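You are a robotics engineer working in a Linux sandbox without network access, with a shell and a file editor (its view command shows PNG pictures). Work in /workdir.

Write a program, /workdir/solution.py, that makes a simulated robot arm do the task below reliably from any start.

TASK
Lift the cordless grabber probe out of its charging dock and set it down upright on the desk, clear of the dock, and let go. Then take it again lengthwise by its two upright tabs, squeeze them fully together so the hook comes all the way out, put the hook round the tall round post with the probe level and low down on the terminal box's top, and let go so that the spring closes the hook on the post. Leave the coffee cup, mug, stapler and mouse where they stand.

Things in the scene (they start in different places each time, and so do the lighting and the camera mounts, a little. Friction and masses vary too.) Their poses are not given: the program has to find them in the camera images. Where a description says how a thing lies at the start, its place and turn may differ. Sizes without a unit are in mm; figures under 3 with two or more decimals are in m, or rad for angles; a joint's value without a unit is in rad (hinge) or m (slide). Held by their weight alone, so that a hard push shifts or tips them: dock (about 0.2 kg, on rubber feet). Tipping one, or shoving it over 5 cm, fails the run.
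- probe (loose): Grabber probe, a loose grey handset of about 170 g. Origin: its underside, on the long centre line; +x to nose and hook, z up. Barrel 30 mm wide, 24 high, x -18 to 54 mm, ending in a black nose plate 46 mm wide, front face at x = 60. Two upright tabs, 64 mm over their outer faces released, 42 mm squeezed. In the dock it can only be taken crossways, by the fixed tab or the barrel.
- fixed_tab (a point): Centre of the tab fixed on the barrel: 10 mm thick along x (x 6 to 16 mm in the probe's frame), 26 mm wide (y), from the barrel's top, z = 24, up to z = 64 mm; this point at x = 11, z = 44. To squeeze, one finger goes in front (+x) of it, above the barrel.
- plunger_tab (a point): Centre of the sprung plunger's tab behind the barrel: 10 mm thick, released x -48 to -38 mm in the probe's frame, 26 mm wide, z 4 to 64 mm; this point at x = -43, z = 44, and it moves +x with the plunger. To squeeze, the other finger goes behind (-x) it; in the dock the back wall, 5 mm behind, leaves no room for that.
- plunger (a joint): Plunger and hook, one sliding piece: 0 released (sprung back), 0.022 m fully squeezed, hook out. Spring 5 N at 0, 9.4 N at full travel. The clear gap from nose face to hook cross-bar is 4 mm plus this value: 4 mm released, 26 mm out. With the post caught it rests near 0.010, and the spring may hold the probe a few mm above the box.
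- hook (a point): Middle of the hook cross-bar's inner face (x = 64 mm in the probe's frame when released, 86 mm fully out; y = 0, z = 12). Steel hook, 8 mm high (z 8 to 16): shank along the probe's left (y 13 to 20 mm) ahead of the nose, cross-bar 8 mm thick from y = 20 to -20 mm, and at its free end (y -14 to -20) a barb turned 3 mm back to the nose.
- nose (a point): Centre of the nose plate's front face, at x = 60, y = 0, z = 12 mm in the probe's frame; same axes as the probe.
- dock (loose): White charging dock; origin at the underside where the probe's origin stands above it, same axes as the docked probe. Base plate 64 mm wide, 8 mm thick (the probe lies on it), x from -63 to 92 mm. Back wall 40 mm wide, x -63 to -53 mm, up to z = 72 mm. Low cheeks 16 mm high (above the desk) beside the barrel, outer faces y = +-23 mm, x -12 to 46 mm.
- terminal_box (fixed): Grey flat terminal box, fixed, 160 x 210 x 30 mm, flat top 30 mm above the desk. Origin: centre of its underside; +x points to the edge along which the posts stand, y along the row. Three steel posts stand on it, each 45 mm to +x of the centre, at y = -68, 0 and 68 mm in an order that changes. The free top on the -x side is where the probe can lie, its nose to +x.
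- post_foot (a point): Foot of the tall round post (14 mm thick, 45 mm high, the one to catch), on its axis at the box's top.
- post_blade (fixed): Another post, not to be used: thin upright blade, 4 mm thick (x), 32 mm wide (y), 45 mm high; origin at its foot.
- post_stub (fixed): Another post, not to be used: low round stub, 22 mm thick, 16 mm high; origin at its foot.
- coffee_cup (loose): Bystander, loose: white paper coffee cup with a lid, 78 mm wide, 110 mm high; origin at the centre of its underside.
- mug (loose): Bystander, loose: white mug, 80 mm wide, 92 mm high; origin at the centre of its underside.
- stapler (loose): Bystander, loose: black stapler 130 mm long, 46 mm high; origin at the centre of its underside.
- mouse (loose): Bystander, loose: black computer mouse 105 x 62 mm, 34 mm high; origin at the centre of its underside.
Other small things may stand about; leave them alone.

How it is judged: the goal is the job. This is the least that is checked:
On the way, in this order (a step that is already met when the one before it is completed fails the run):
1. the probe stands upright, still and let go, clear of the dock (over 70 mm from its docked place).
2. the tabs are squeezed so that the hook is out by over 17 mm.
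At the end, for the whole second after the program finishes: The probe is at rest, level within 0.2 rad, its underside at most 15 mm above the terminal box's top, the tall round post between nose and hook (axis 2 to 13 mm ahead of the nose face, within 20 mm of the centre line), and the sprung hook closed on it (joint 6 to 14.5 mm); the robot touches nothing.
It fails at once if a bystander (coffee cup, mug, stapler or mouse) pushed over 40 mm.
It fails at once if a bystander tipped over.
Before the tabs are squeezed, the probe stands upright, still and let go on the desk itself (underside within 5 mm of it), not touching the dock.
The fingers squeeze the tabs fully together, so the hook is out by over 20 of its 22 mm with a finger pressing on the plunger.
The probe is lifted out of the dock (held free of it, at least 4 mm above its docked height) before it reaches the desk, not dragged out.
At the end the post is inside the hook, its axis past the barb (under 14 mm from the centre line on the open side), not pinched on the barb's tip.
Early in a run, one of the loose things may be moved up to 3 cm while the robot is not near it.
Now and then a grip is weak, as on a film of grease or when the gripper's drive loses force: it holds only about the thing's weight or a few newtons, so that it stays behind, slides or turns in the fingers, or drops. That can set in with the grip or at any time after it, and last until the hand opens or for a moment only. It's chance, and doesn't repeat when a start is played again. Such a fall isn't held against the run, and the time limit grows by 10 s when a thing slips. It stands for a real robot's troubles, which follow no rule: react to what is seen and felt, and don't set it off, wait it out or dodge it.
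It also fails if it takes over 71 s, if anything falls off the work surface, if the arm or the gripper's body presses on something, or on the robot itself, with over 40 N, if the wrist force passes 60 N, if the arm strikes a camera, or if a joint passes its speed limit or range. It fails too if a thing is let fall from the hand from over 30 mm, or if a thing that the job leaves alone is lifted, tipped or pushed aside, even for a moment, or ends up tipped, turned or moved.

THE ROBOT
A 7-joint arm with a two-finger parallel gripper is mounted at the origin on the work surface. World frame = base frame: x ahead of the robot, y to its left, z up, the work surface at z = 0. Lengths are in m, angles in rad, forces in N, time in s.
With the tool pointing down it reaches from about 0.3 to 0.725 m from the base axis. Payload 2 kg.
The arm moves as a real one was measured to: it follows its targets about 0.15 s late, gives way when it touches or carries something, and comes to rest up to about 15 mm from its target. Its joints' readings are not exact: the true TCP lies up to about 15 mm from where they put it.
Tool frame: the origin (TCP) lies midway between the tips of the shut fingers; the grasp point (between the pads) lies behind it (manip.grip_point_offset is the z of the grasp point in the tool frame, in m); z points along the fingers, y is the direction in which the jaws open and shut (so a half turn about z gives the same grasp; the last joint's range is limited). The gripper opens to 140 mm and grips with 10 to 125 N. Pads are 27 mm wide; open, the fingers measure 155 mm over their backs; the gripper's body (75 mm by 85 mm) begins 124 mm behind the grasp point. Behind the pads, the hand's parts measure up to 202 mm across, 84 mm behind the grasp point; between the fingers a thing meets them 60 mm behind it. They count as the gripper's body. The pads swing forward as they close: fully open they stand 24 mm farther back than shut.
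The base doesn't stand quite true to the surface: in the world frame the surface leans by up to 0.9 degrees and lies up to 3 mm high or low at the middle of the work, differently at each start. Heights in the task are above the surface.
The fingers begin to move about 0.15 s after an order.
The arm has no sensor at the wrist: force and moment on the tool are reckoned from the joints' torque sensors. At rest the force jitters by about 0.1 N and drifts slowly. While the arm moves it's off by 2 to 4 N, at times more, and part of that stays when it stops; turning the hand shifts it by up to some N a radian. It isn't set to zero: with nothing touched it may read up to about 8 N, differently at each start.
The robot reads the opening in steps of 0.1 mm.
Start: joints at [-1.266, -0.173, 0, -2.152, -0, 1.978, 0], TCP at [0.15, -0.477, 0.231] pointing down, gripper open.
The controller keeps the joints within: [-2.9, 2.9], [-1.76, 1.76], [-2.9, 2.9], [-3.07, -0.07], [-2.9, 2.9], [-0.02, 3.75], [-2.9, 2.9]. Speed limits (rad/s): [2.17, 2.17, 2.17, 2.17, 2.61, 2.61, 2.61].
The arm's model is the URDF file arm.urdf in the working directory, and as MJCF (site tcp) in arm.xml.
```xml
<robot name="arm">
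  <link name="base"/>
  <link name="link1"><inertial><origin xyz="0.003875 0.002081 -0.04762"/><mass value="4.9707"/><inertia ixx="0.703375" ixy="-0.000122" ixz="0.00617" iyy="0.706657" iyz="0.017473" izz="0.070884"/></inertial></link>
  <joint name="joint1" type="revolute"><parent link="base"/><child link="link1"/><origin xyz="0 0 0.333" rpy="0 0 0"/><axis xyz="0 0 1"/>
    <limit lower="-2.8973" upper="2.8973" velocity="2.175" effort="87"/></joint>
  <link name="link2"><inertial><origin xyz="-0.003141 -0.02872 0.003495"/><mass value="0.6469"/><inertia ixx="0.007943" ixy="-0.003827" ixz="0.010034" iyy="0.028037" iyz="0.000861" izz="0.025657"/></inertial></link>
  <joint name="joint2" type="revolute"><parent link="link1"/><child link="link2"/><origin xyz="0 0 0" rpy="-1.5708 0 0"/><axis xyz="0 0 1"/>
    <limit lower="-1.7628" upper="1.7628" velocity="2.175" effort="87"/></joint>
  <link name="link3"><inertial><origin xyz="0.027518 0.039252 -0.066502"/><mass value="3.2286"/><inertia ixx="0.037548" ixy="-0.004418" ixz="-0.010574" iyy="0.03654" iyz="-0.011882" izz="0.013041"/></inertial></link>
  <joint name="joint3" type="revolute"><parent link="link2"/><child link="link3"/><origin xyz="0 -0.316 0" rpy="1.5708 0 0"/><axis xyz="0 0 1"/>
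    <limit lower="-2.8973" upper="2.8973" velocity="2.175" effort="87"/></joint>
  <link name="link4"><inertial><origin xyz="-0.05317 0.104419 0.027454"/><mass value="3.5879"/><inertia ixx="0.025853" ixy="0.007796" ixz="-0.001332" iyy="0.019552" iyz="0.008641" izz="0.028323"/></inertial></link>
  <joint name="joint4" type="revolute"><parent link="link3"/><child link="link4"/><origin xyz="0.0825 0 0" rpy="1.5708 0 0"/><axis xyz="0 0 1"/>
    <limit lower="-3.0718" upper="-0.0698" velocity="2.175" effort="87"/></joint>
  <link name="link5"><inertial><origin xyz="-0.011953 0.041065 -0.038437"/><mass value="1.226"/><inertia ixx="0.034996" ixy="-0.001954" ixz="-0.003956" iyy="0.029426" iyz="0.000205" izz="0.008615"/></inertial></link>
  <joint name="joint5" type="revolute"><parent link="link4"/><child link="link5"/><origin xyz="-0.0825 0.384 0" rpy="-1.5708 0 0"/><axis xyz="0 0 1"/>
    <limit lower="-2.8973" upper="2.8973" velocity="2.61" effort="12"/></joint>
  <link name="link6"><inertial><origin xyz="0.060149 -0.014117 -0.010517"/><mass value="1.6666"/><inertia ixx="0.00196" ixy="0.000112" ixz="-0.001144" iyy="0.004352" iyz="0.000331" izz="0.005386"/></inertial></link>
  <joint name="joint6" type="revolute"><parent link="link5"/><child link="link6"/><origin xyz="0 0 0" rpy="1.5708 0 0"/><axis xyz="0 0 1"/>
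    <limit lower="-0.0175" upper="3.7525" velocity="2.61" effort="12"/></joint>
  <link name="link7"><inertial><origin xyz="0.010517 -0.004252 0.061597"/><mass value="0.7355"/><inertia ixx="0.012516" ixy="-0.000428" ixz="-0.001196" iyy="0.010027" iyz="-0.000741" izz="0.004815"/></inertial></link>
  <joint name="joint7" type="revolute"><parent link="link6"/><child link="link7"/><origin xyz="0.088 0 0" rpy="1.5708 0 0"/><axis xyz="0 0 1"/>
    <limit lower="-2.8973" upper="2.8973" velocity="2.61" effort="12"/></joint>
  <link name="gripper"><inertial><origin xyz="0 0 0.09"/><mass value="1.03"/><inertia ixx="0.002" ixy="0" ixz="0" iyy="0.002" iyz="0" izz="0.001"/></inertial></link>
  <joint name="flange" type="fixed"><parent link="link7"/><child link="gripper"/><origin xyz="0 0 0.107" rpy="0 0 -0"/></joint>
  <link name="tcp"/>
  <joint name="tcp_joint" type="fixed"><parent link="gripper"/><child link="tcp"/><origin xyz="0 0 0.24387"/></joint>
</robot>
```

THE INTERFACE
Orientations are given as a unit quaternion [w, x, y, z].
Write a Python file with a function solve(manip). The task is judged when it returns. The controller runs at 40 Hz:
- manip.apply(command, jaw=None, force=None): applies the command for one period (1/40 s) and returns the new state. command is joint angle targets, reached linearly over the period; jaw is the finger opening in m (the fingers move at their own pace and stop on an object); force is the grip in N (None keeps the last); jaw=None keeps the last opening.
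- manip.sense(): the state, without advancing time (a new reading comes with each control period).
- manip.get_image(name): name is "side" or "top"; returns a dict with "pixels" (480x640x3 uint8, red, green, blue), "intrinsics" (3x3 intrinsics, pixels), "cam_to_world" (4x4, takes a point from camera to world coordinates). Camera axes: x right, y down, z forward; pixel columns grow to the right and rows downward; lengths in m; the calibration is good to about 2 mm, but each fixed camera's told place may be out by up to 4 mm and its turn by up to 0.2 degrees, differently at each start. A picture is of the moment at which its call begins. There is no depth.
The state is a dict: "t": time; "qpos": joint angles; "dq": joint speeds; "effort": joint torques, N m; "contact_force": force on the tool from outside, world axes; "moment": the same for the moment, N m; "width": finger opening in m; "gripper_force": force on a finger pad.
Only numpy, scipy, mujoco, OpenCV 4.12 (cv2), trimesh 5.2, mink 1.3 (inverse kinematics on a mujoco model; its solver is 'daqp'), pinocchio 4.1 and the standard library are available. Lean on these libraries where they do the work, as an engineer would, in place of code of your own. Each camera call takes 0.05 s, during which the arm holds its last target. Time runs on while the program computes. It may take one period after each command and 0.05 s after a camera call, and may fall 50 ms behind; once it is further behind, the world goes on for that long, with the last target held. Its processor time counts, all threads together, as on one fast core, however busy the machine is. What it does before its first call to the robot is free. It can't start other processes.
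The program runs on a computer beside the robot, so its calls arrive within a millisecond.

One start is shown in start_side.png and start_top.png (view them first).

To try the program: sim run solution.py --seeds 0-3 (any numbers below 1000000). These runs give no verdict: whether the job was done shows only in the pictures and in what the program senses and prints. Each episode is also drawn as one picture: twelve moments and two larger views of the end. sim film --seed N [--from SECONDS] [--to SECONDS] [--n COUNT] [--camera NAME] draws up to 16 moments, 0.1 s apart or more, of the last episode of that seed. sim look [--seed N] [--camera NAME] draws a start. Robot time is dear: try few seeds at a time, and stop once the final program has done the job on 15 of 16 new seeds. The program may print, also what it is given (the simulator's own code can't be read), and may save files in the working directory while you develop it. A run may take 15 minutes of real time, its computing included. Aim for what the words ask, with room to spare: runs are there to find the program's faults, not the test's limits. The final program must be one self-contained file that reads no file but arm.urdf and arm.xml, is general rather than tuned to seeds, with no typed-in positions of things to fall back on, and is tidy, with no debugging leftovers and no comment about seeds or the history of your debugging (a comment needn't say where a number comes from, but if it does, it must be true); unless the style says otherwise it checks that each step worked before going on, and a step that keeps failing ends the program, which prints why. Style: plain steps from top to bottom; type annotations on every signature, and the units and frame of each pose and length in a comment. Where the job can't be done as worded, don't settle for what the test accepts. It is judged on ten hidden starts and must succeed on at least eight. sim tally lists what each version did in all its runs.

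View /workdir/start_side.png

View /workdir/start_top.png

```bash
cd /workdir; ls -la; cat arm.xml; sim --help; nproc; python3 -V
```

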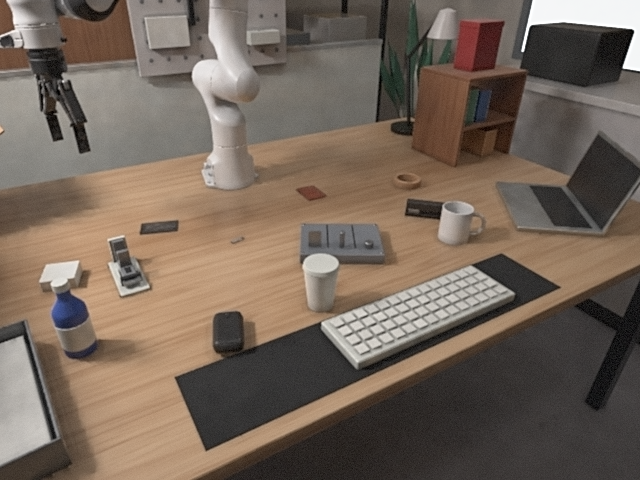

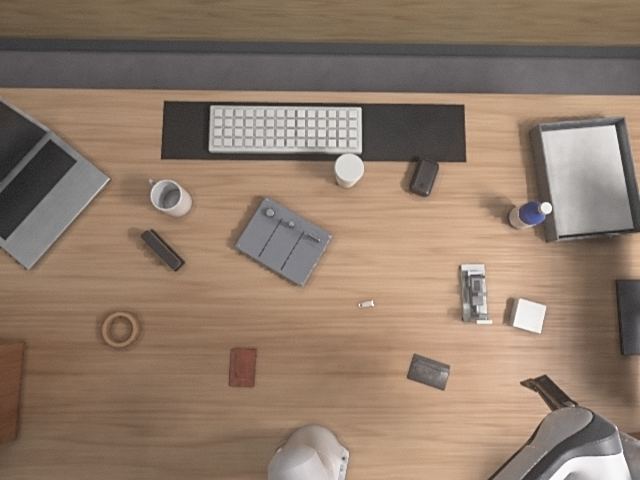

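```text
total 864
drwxr-xr-x  3 agent agent   4096 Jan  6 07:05 .
drwxr-xr-x 23 root  root    4096 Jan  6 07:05 ..
-rw-r--r--  1 agent agent   3564 Jan  1  1970 arm.urdf
-rw-r--r--  1 agent agent   2537 Jan  1  1970 arm.xml
drwxr-xr-x  2 agent agent   4096 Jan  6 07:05 pics
-rw-r--r--  1 agent agent 464034 Jan  1  1970 start_side.png
-rw-r--r--  1 agent agent 396301 Jan  1  1970 start_top.png
<mujoco model="arm">
  <compiler angle="radian" eulerseq="XYZ"/>
  <worldbody>
    <body name="link1" pos="0 0 0.333" euler="0 0 0">
      <joint name="joint1" axis="0 0 1" range="-2.8973 2.8973" armature="0.135"/>
      <inertial pos="0.003875 0.002081 -0.04762" mass="4.9707" fullinertia="0.703375 0.706657 0.070884 -0.000122 0.00617 0.017473"/>
      <body name="link2" pos="0 0 0" euler="-1.5708 0 0">
        <joint name="joint2" axis="0 0 1" range="-1.7628 1.7628" armature="0.271"/>
        <inertial pos="-0.003141 -0.02872 0.003495" mass="0.6469" fullinertia="0.007943 0.028037 0.025657 -0.003827 0.010034 0.000861"/>
        <body name="link3" pos="0 -0.316 0" euler="1.5708 0 0">
          <joint name="joint3" axis="0 0 1" range="-2.8973 2.8973" armature="0.0984"/>
          <inertial pos="0.027518 0.039252 -0.066502" mass="3.2286" fullinertia="0.037548 0.03654 0.013041 -0.004418 -0.010574 -0.011882"/>
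          <body name="link4" pos="0.0825 0 0" euler="1.5708 0 0">
            <joint name="joint4" axis="0 0 1" range="-3.0718 -0.0698" armature="0.0771"/>
            <inertial pos="-0.05317 0.104419 0.027454" mass="3.5879" fullinertia="0.025853 0.019552 0.028323 0.007796 -0.001332 0.008641"/>
            <body name="link5" pos="-0.0825 0.384 0" euler="-1.5708 0 0">
              <joint name="joint5" axis="0 0 1" range="-2.8973 2.8973" armature="0.0378"/>
              <inertial pos="-0.011953 0.041065 -0.038437" mass="1.226" fullinertia="0.034996 0.029426 0.008615 -0.001954 -0.003956 0.000205"/>
              <body name="link6" pos="0 0 0" euler="1.5708 0 0">
                <joint name="joint6" axis="0 0 1" range="-0.0175 3.7525" armature="0.0402"/>
                <inertial pos="0.060149 -0.014117 -0.010517" mass="1.6666" fullinertia="0.00196 0.004352 0.005386 0.000112 -0.001144 0.000331"/>
                <body name="link7" pos="0.088 0 0" euler="1.5708 0 0">
                  <joint name="joint7" axis="0 0 1" range="-2.8973 2.8973" armature="0.0228"/>
                  <inertial pos="0.010517 -0.004252 0.061597" mass="0.7355" fullinertia="0.012516 0.010027 0.004815 -0.000428 -0.001196 -0.000741"/>
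                  <body name="gripper" pos="0 0 0.107" euler="0 0 -0">
                    <inertial pos="0 0 0.090" mass="1.03" diaginertia="0.002 0.002 0.001"/>
                    <site name="tcp" pos="0 0 0.24387"/>
                  </body>
                </body>
              </body>
            </body>
          </body>
        </body>
      </body>
    </body>
  </worldbody>
</mujoco>usage: sim [-h] {run,look,film,tally} ...

positional arguments:
  {run,look,film,tally}

options:
  -h, --help            show this help message and exit
4
Python 3.13.15
```

```bash
cd /workdir; for c in run look film tally; do sim $c --help; done; ls pics; pip list 2>/dev/null
```

```text
usage: sim run [-h] [--seeds SEEDS] [--film] program

positional arguments:
  program

options:
  -h, --help     show this help message and exit
  --seeds SEEDS
  --film
usage: sim look [-h] [--seed SEED] [--camera CAMERA]

options:
  -h, --help       show this help message and exit
  --seed SEED
  --camera CAMERA
usage: sim film [-h] [--seed SEED] [--from START] [--to STOP] [--n N]
                [--camera CAMERA]

options:
  -h, --help       show this help message and exit
  --seed SEED
  --from START
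  --to STOP
  --n N
  --camera CAMERA
usage: sim tally [-h] [program]

positional arguments:
  program

options:
  -h, --help  show this help message and exit
```

```bash
cd /workdir; mkdir -p dev data; cat > dev/grab.py <<'E'
import numpy as np, pickle, time, os
def solve(manip):
    s=manip.sense()
    print(s, manip.grip_point_offset, [a for a in dir(manip) if not a.startswith('_')])
    ims=[{n:manip.get_image(n) for n in ('top','side')} for k in range(4)]
    for n in ('top','side'): print(ims[0][n]['intrinsics'], ims[0][n]['cam_to_world'])
    k=len([f for f in os.listdir('/workdir/data') if f.startswith('start')])
    pickle.dump((s,ims),open(f'/workdir/data/start{k}.pkl','wb'))
E
time sim run dev/grab.py --seeds 0-1; ls data pics
```

```text
seed 0: ran (1.7 s)
  peaks (forces smoothed over 0.04 s; joint_speed as a share of its limit): {'wrist_N': 0.07, 'joint_speed': 0.0}
  printed:
    {'t': 0.0, 'qpos': array([-1.26601734e+00, -1.70664204e-01,  3.35486243e-05, -2.15151764e+00,
           -1.17079405e-07,  1.97845807e+00,  3.30658329e-05]), 'dq': array([-0.00309862, -0.00108642, -0.0025104 ,  0.00018586,  0.00127592,
            0.00540505,  0.00080812]), 'effort': array([ -1.4607312 , -27.64344007,  -1.63289861,  26.06124893,
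             0.25278398,   3.22772169,   0.02942061]), 'contact_force': array([ 2.1659029 ,  1.80059286, -2.86530175]), 'moment': array([ 0.287278  , -0.22314398,  0.0757019 ]), 'gripper_force': 0.0, 'width': 0.14003900000000002} -0.0188 ['Unreachable', 'apply', 'get_image', 'grip_point_offset', 'sense']
    [[446.19704375   0.         324.38885478]
     [  0.         446.19704375 239.97585976]
     [  0.           0.           1.        ]] [[-0.00590304 -0.98993806  0.14137819  0.3970247 ]
     [-0.99996289  0.00673088  0.00537803 -0.02842223]
     [-0.00627552 -0.1413412  -0.98994105  1.1938115 ]
     [ 0.          0.          0.          1.        ]]
    [[463.87515114   0.         305.04654455]
     [  0.         463.87515114 243.05318362]
     [  0.           0.           1.        ]] [[ 0.50875742  0.43521779 -0.74279968  1.40276104]
     [ 0.86068382 -0.23735306  0.45042966 -0.53221559]
     [ 0.01972923 -0.8684751  -0.49534004  0.62900181]
     [ 0.          0.          0.          1.        ]]
seed 1: ran (1.7 s)
  peaks (forces smoothed over 0.04 s; joint_speed as a share of its limit): {'wrist_N': 0.06, 'joint_speed': 0.0}
  printed:
    {'t': 0.0, 'qpos': array([-1.26599662e+00, -1.70653946e-01,  3.96122659e-06, -2.15154088e+00,
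            5.81929543e-06,  1.97850976e+00, -8.77388820e-06]), 'dq': array([-0.00250001, -0.00025184,  0.00375058,  0.0025386 ,  0.00201862,
            0.00328465,  0.00133793]), 'effort': array([  1.0438756 , -27.08748876,   0.94768331,  24.05984966,
             0.77551788,   2.35561727,  -0.09739949]), 'contact_force': array([-0.38449869, -3.40082571, -0.78430004]), 'moment': array([-0.02131233,  0.00083848, -0.03983895]), 'gripper_force': 0.0, 'width': 0.14003900000000002} -0.0188 ['Unreachable', 'apply', 'get_image', 'grip_point_offset', 'sense']
    [[446.19704375   0.         324.38885478]
     [  0.         446.19704375 239.97585976]
     [  0.           0.           1.        ]] [[-0.02006397 -0.99022901  0.13799983  0.39677828]
     [-0.99979779  0.02005829 -0.00143195 -0.00763817]
     [-0.00135008 -0.13800066 -0.99043122  1.21574156]
     [ 0.          0.          0.          1.        ]]
    [[463.87515114   0.         305.04654455]
     [  0.         463.87515114 243.05318362]
     [  0.           0.           1.        ]] [[ 0.52539743  0.41240613 -0.74423029  1.41006032]
     [ 0.85031251 -0.28577995  0.44192585 -0.5118809 ]
     [-0.03043316 -0.86501503 -0.50082214  0.63472719]
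     [ 0.          0.          0.          1.        ]]
2 run
data:
start0.pkl
start1.pkl

pics:

real	0m4.565s
user	0m0.024s
sys	0m0.008s
```

```bash
cd /workdir; sim run dev/grab.py --seeds 2-11 | grep -c ran; ls data pics; cat > dev/m.py <<'E'
import pickle,cv2,numpy as np
for n in ('top','side'):
    ims=[pickle.load(open(f'data/start{k}.pkl','rb'))[1][0][n]['pixels'] for k in range(12)]
    cv2.imwrite(f'pics/all_{n}.png',np.vstack([np.hstack(ims[i*3:i*3+3]) for i in range(4)])[...,::-1])
E
python3 dev/m.py
```

View /workdir/pics/all_top.png

View /workdir/pics/all_side.png

```text
10
data:
start0.pkl
start1.pkl
start10.pkl
start11.pkl
start2.pkl
start3.pkl
start4.pkl
start5.pkl
start6.pkl
start7.pkl
start8.pkl
start9.pkl

pics:
```

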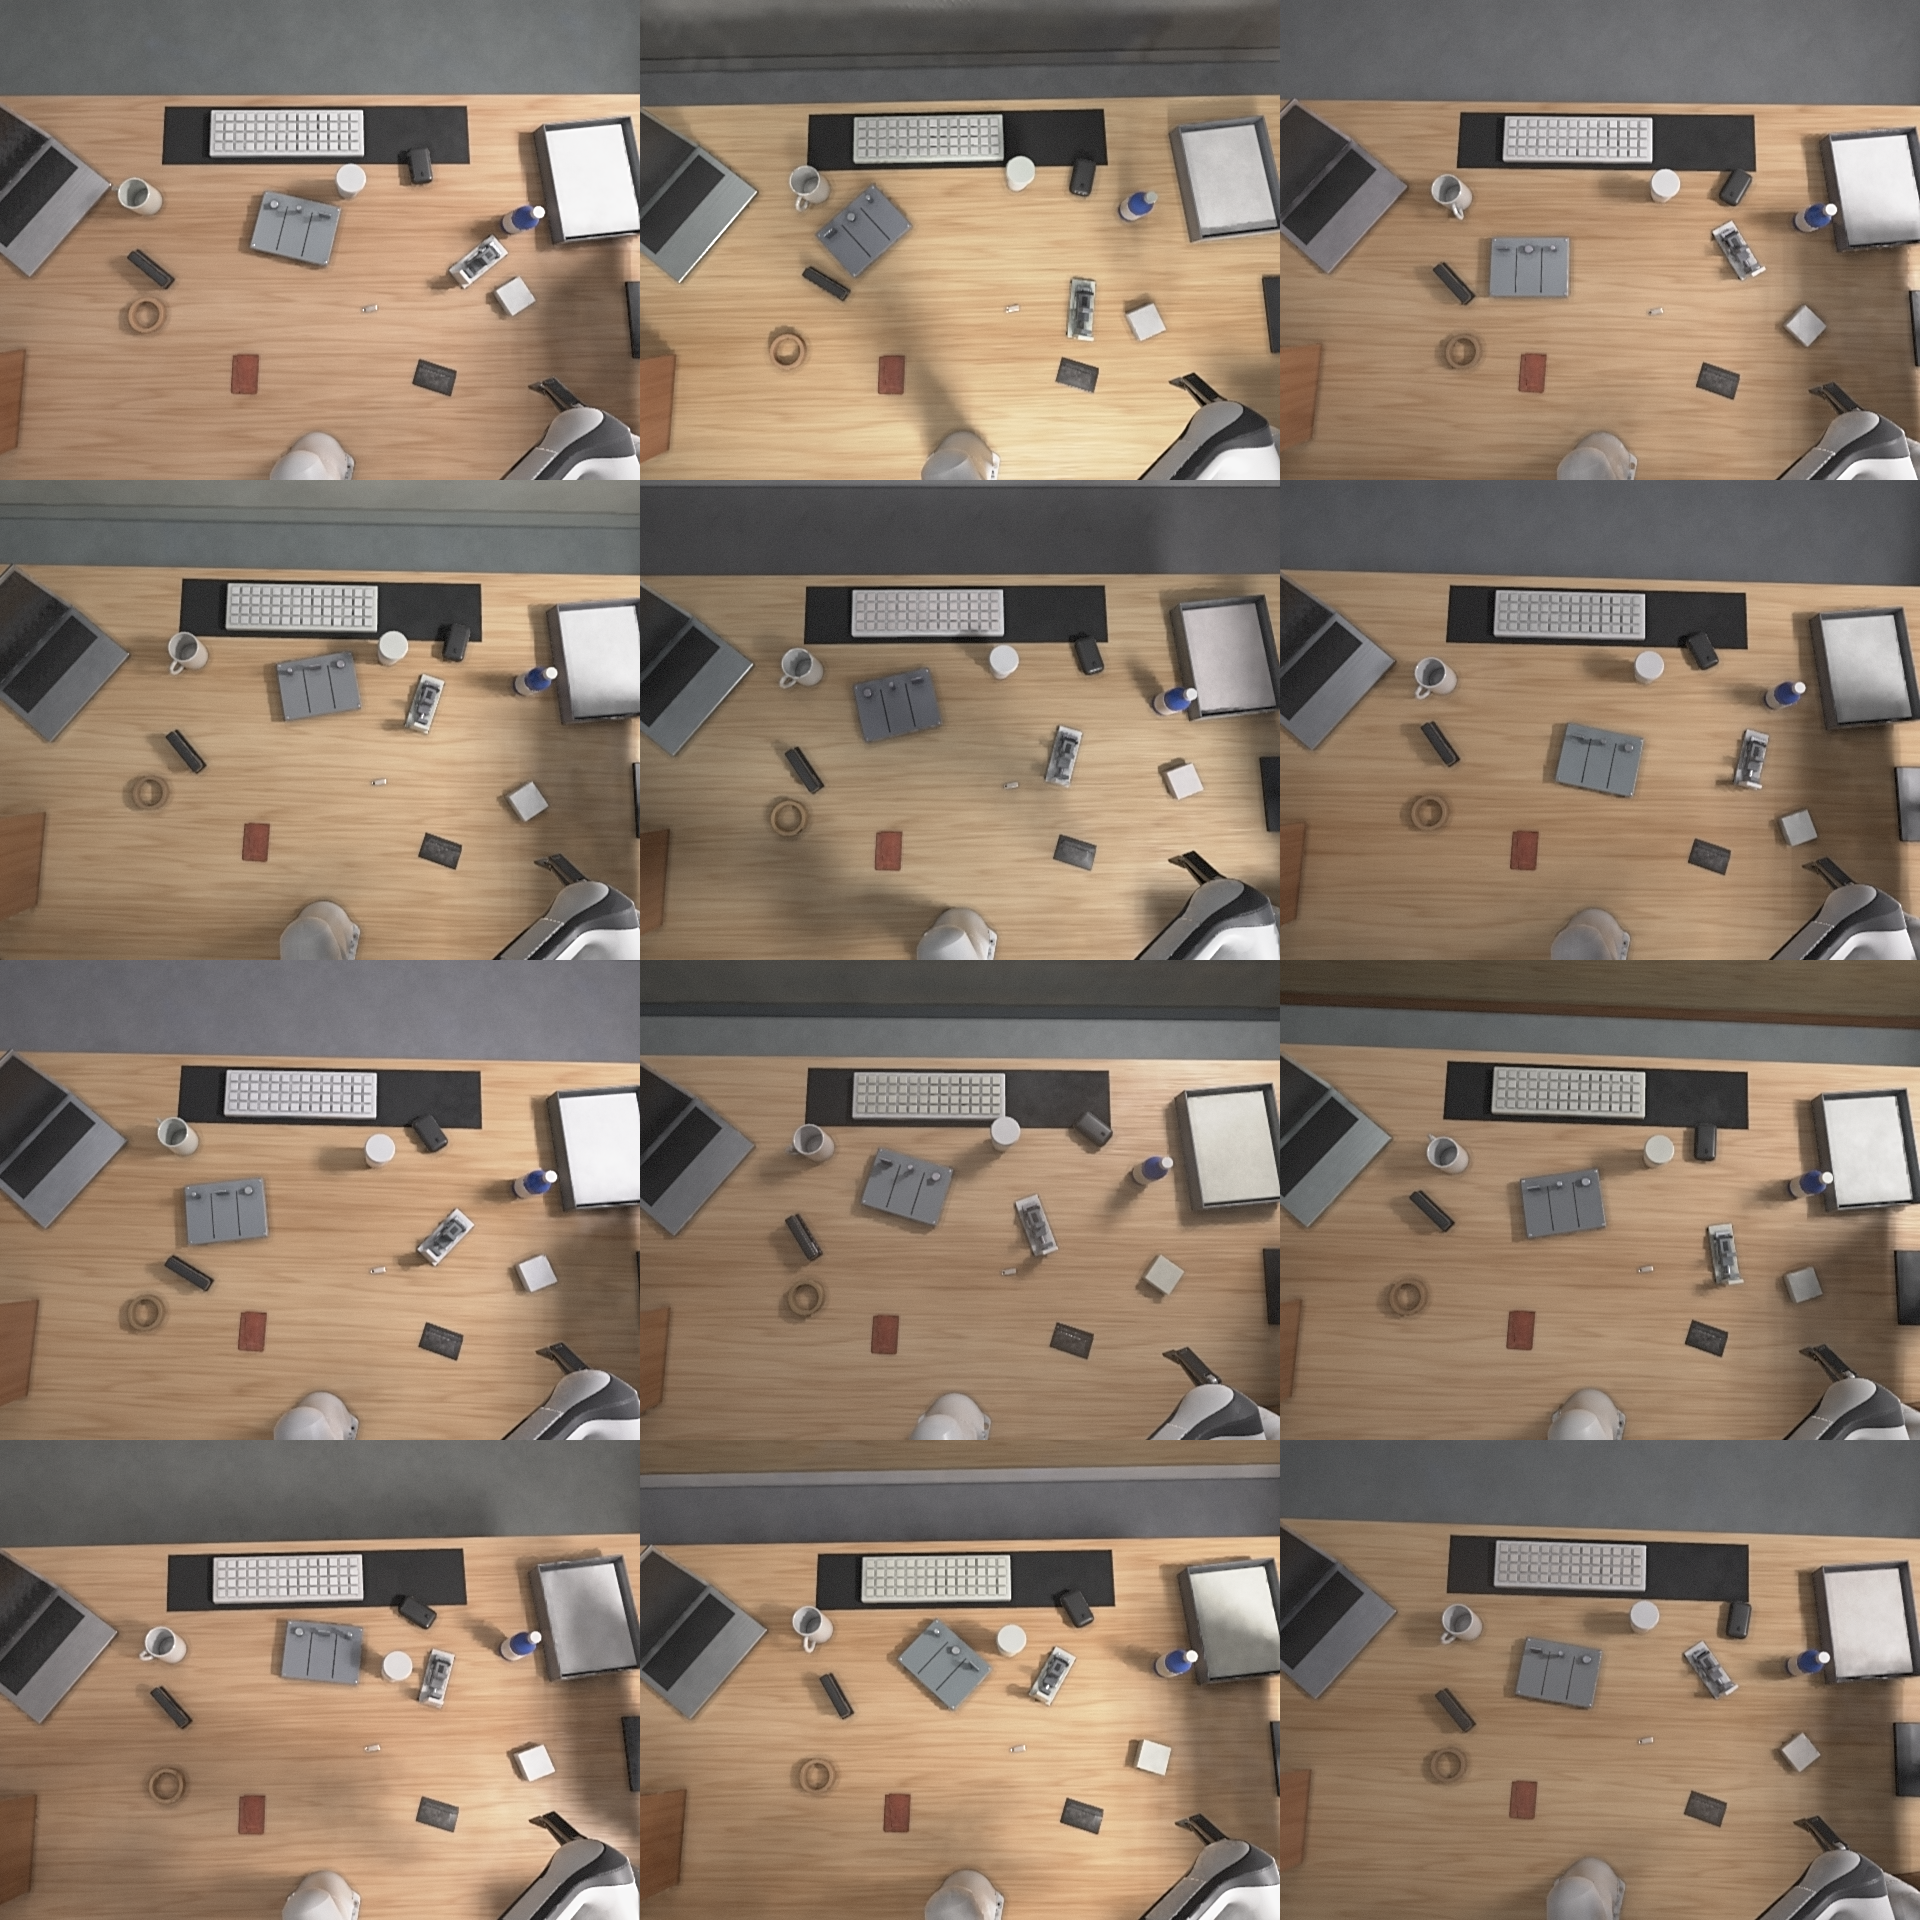

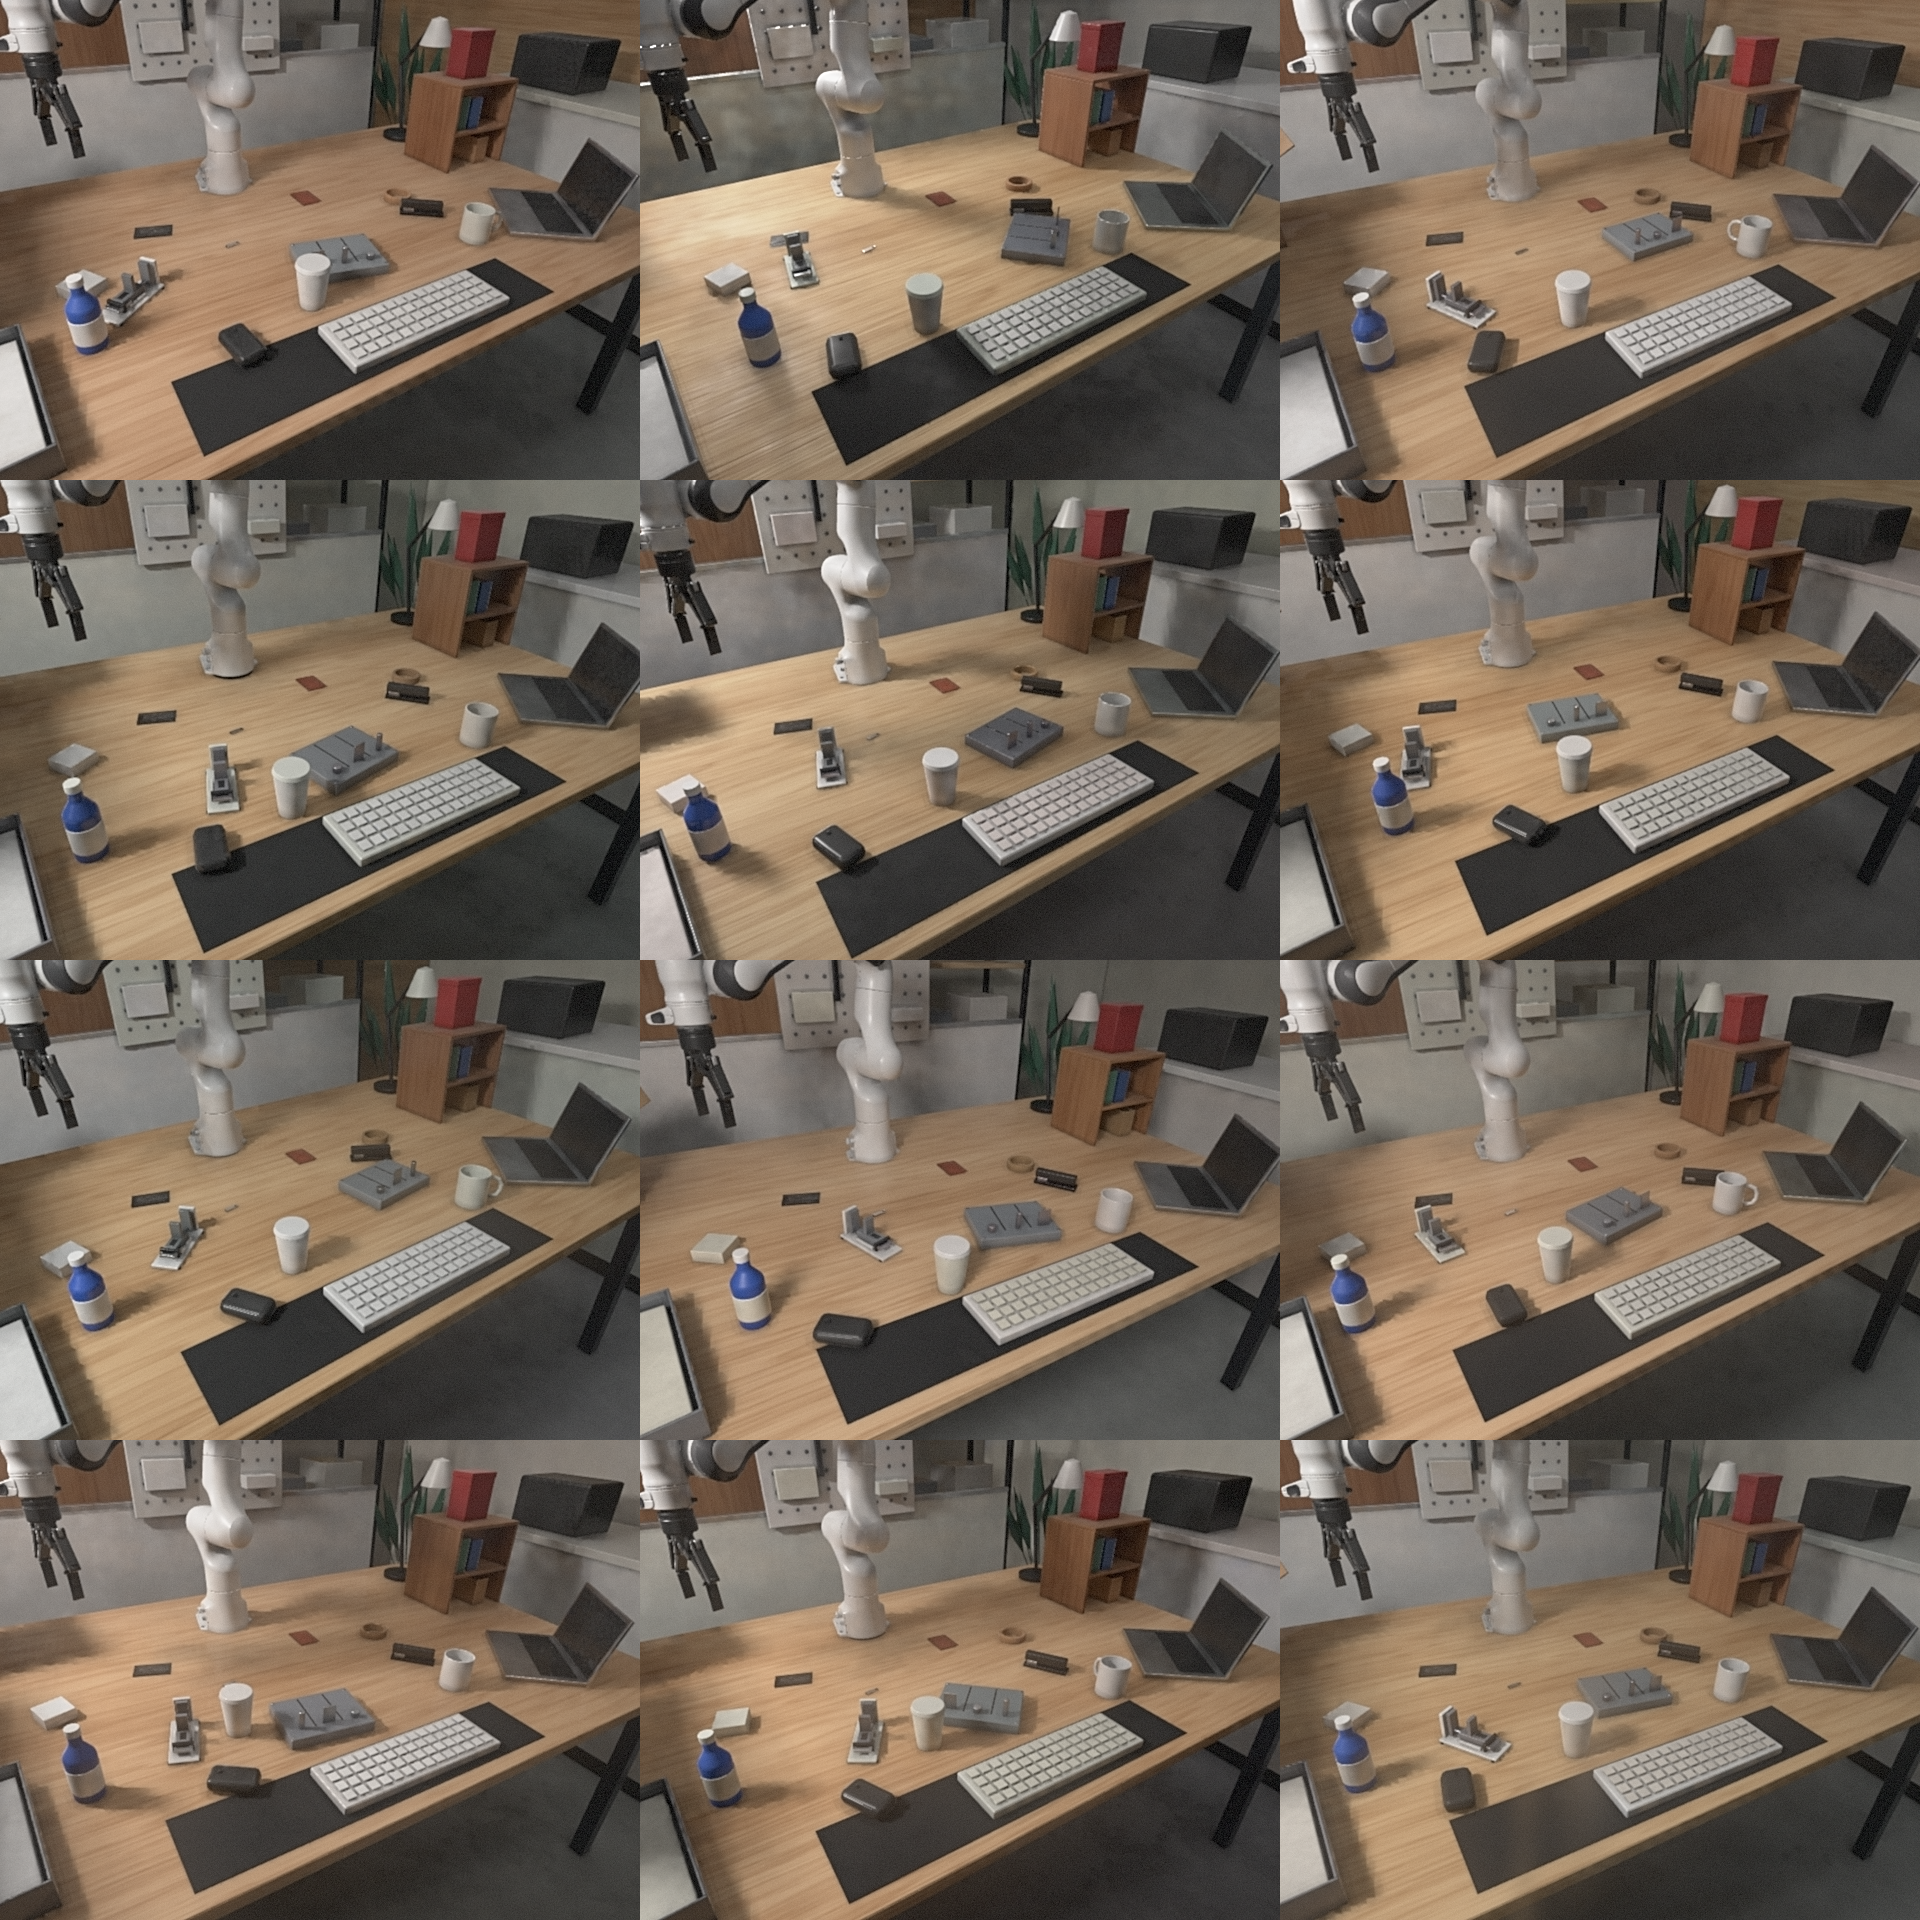

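```bash
cd /workdir; cat > dev/m2.py <<'E'
import pickle,cv2,numpy as np
D={'top':[(478,262),(442,308),(457,250),(425,224),(424,275),(472,280),(445,277),(396,266),(444,294),(436,238),(413,236),(430,229)],
'side':[(135,290),(160,260),(180,300),(222,298),(190,278),(135,278),(178,278),(230,272),(160,272),(184,290),(226,290),(195,293)]}
B={'top':[(296,228),(224,230),(250,266),(318,206),(258,224),(319,280),(226,251),(267,226),(283,244),(322,212),(305,224),(279,232)],
'side':[(340,256),(396,238),(367,235),(345,278),(374,255),(293,236),(384,222),(373,264),(334,254),(322,277),(340,267),(345,250)]}
for nm,C,r in (('dock',D,40),('box',B,56)):
  rows=[]
  for ks in ((0,1,2,3),(4,5,7,11)):
    for n in ('top','side'):
        t=[]
        for k in ks:
            ims=pickle.load(open(f'data/start{k}.pkl','rb'))[1]
            im=ims[0][n]['pixels']
            x,y=C[n][k]
            t.append(cv2.resize(im[y-r:y+r,x-r:x+r],(448,448),interpolation=cv2.INTER_CUBIC))
        rows.append(np.hstack(t))
  cv2.imwrite(f'pics/z_{nm}.png',np.vstack(rows)[...,::-1])
ims=pickle.load(open(f'data/start0.pkl','rb'))[1]
for n in ('top','side'):
    a=np.array([i[n]['pixels'] for i in ims],float); print(a.std(0,ddof=1).mean(), a.mean((1,2,3)))
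E
python3 dev/m2.py
```

View /workdir/pics/z_dock.png

View /workdir/pics/z_box.png

```text
1.7560634046202546 [134.1664171  134.16502279 134.16362196 134.16536675]
2.6217758713241164 [100.57015842 100.56793511 100.56492513 100.5659592 ]
```

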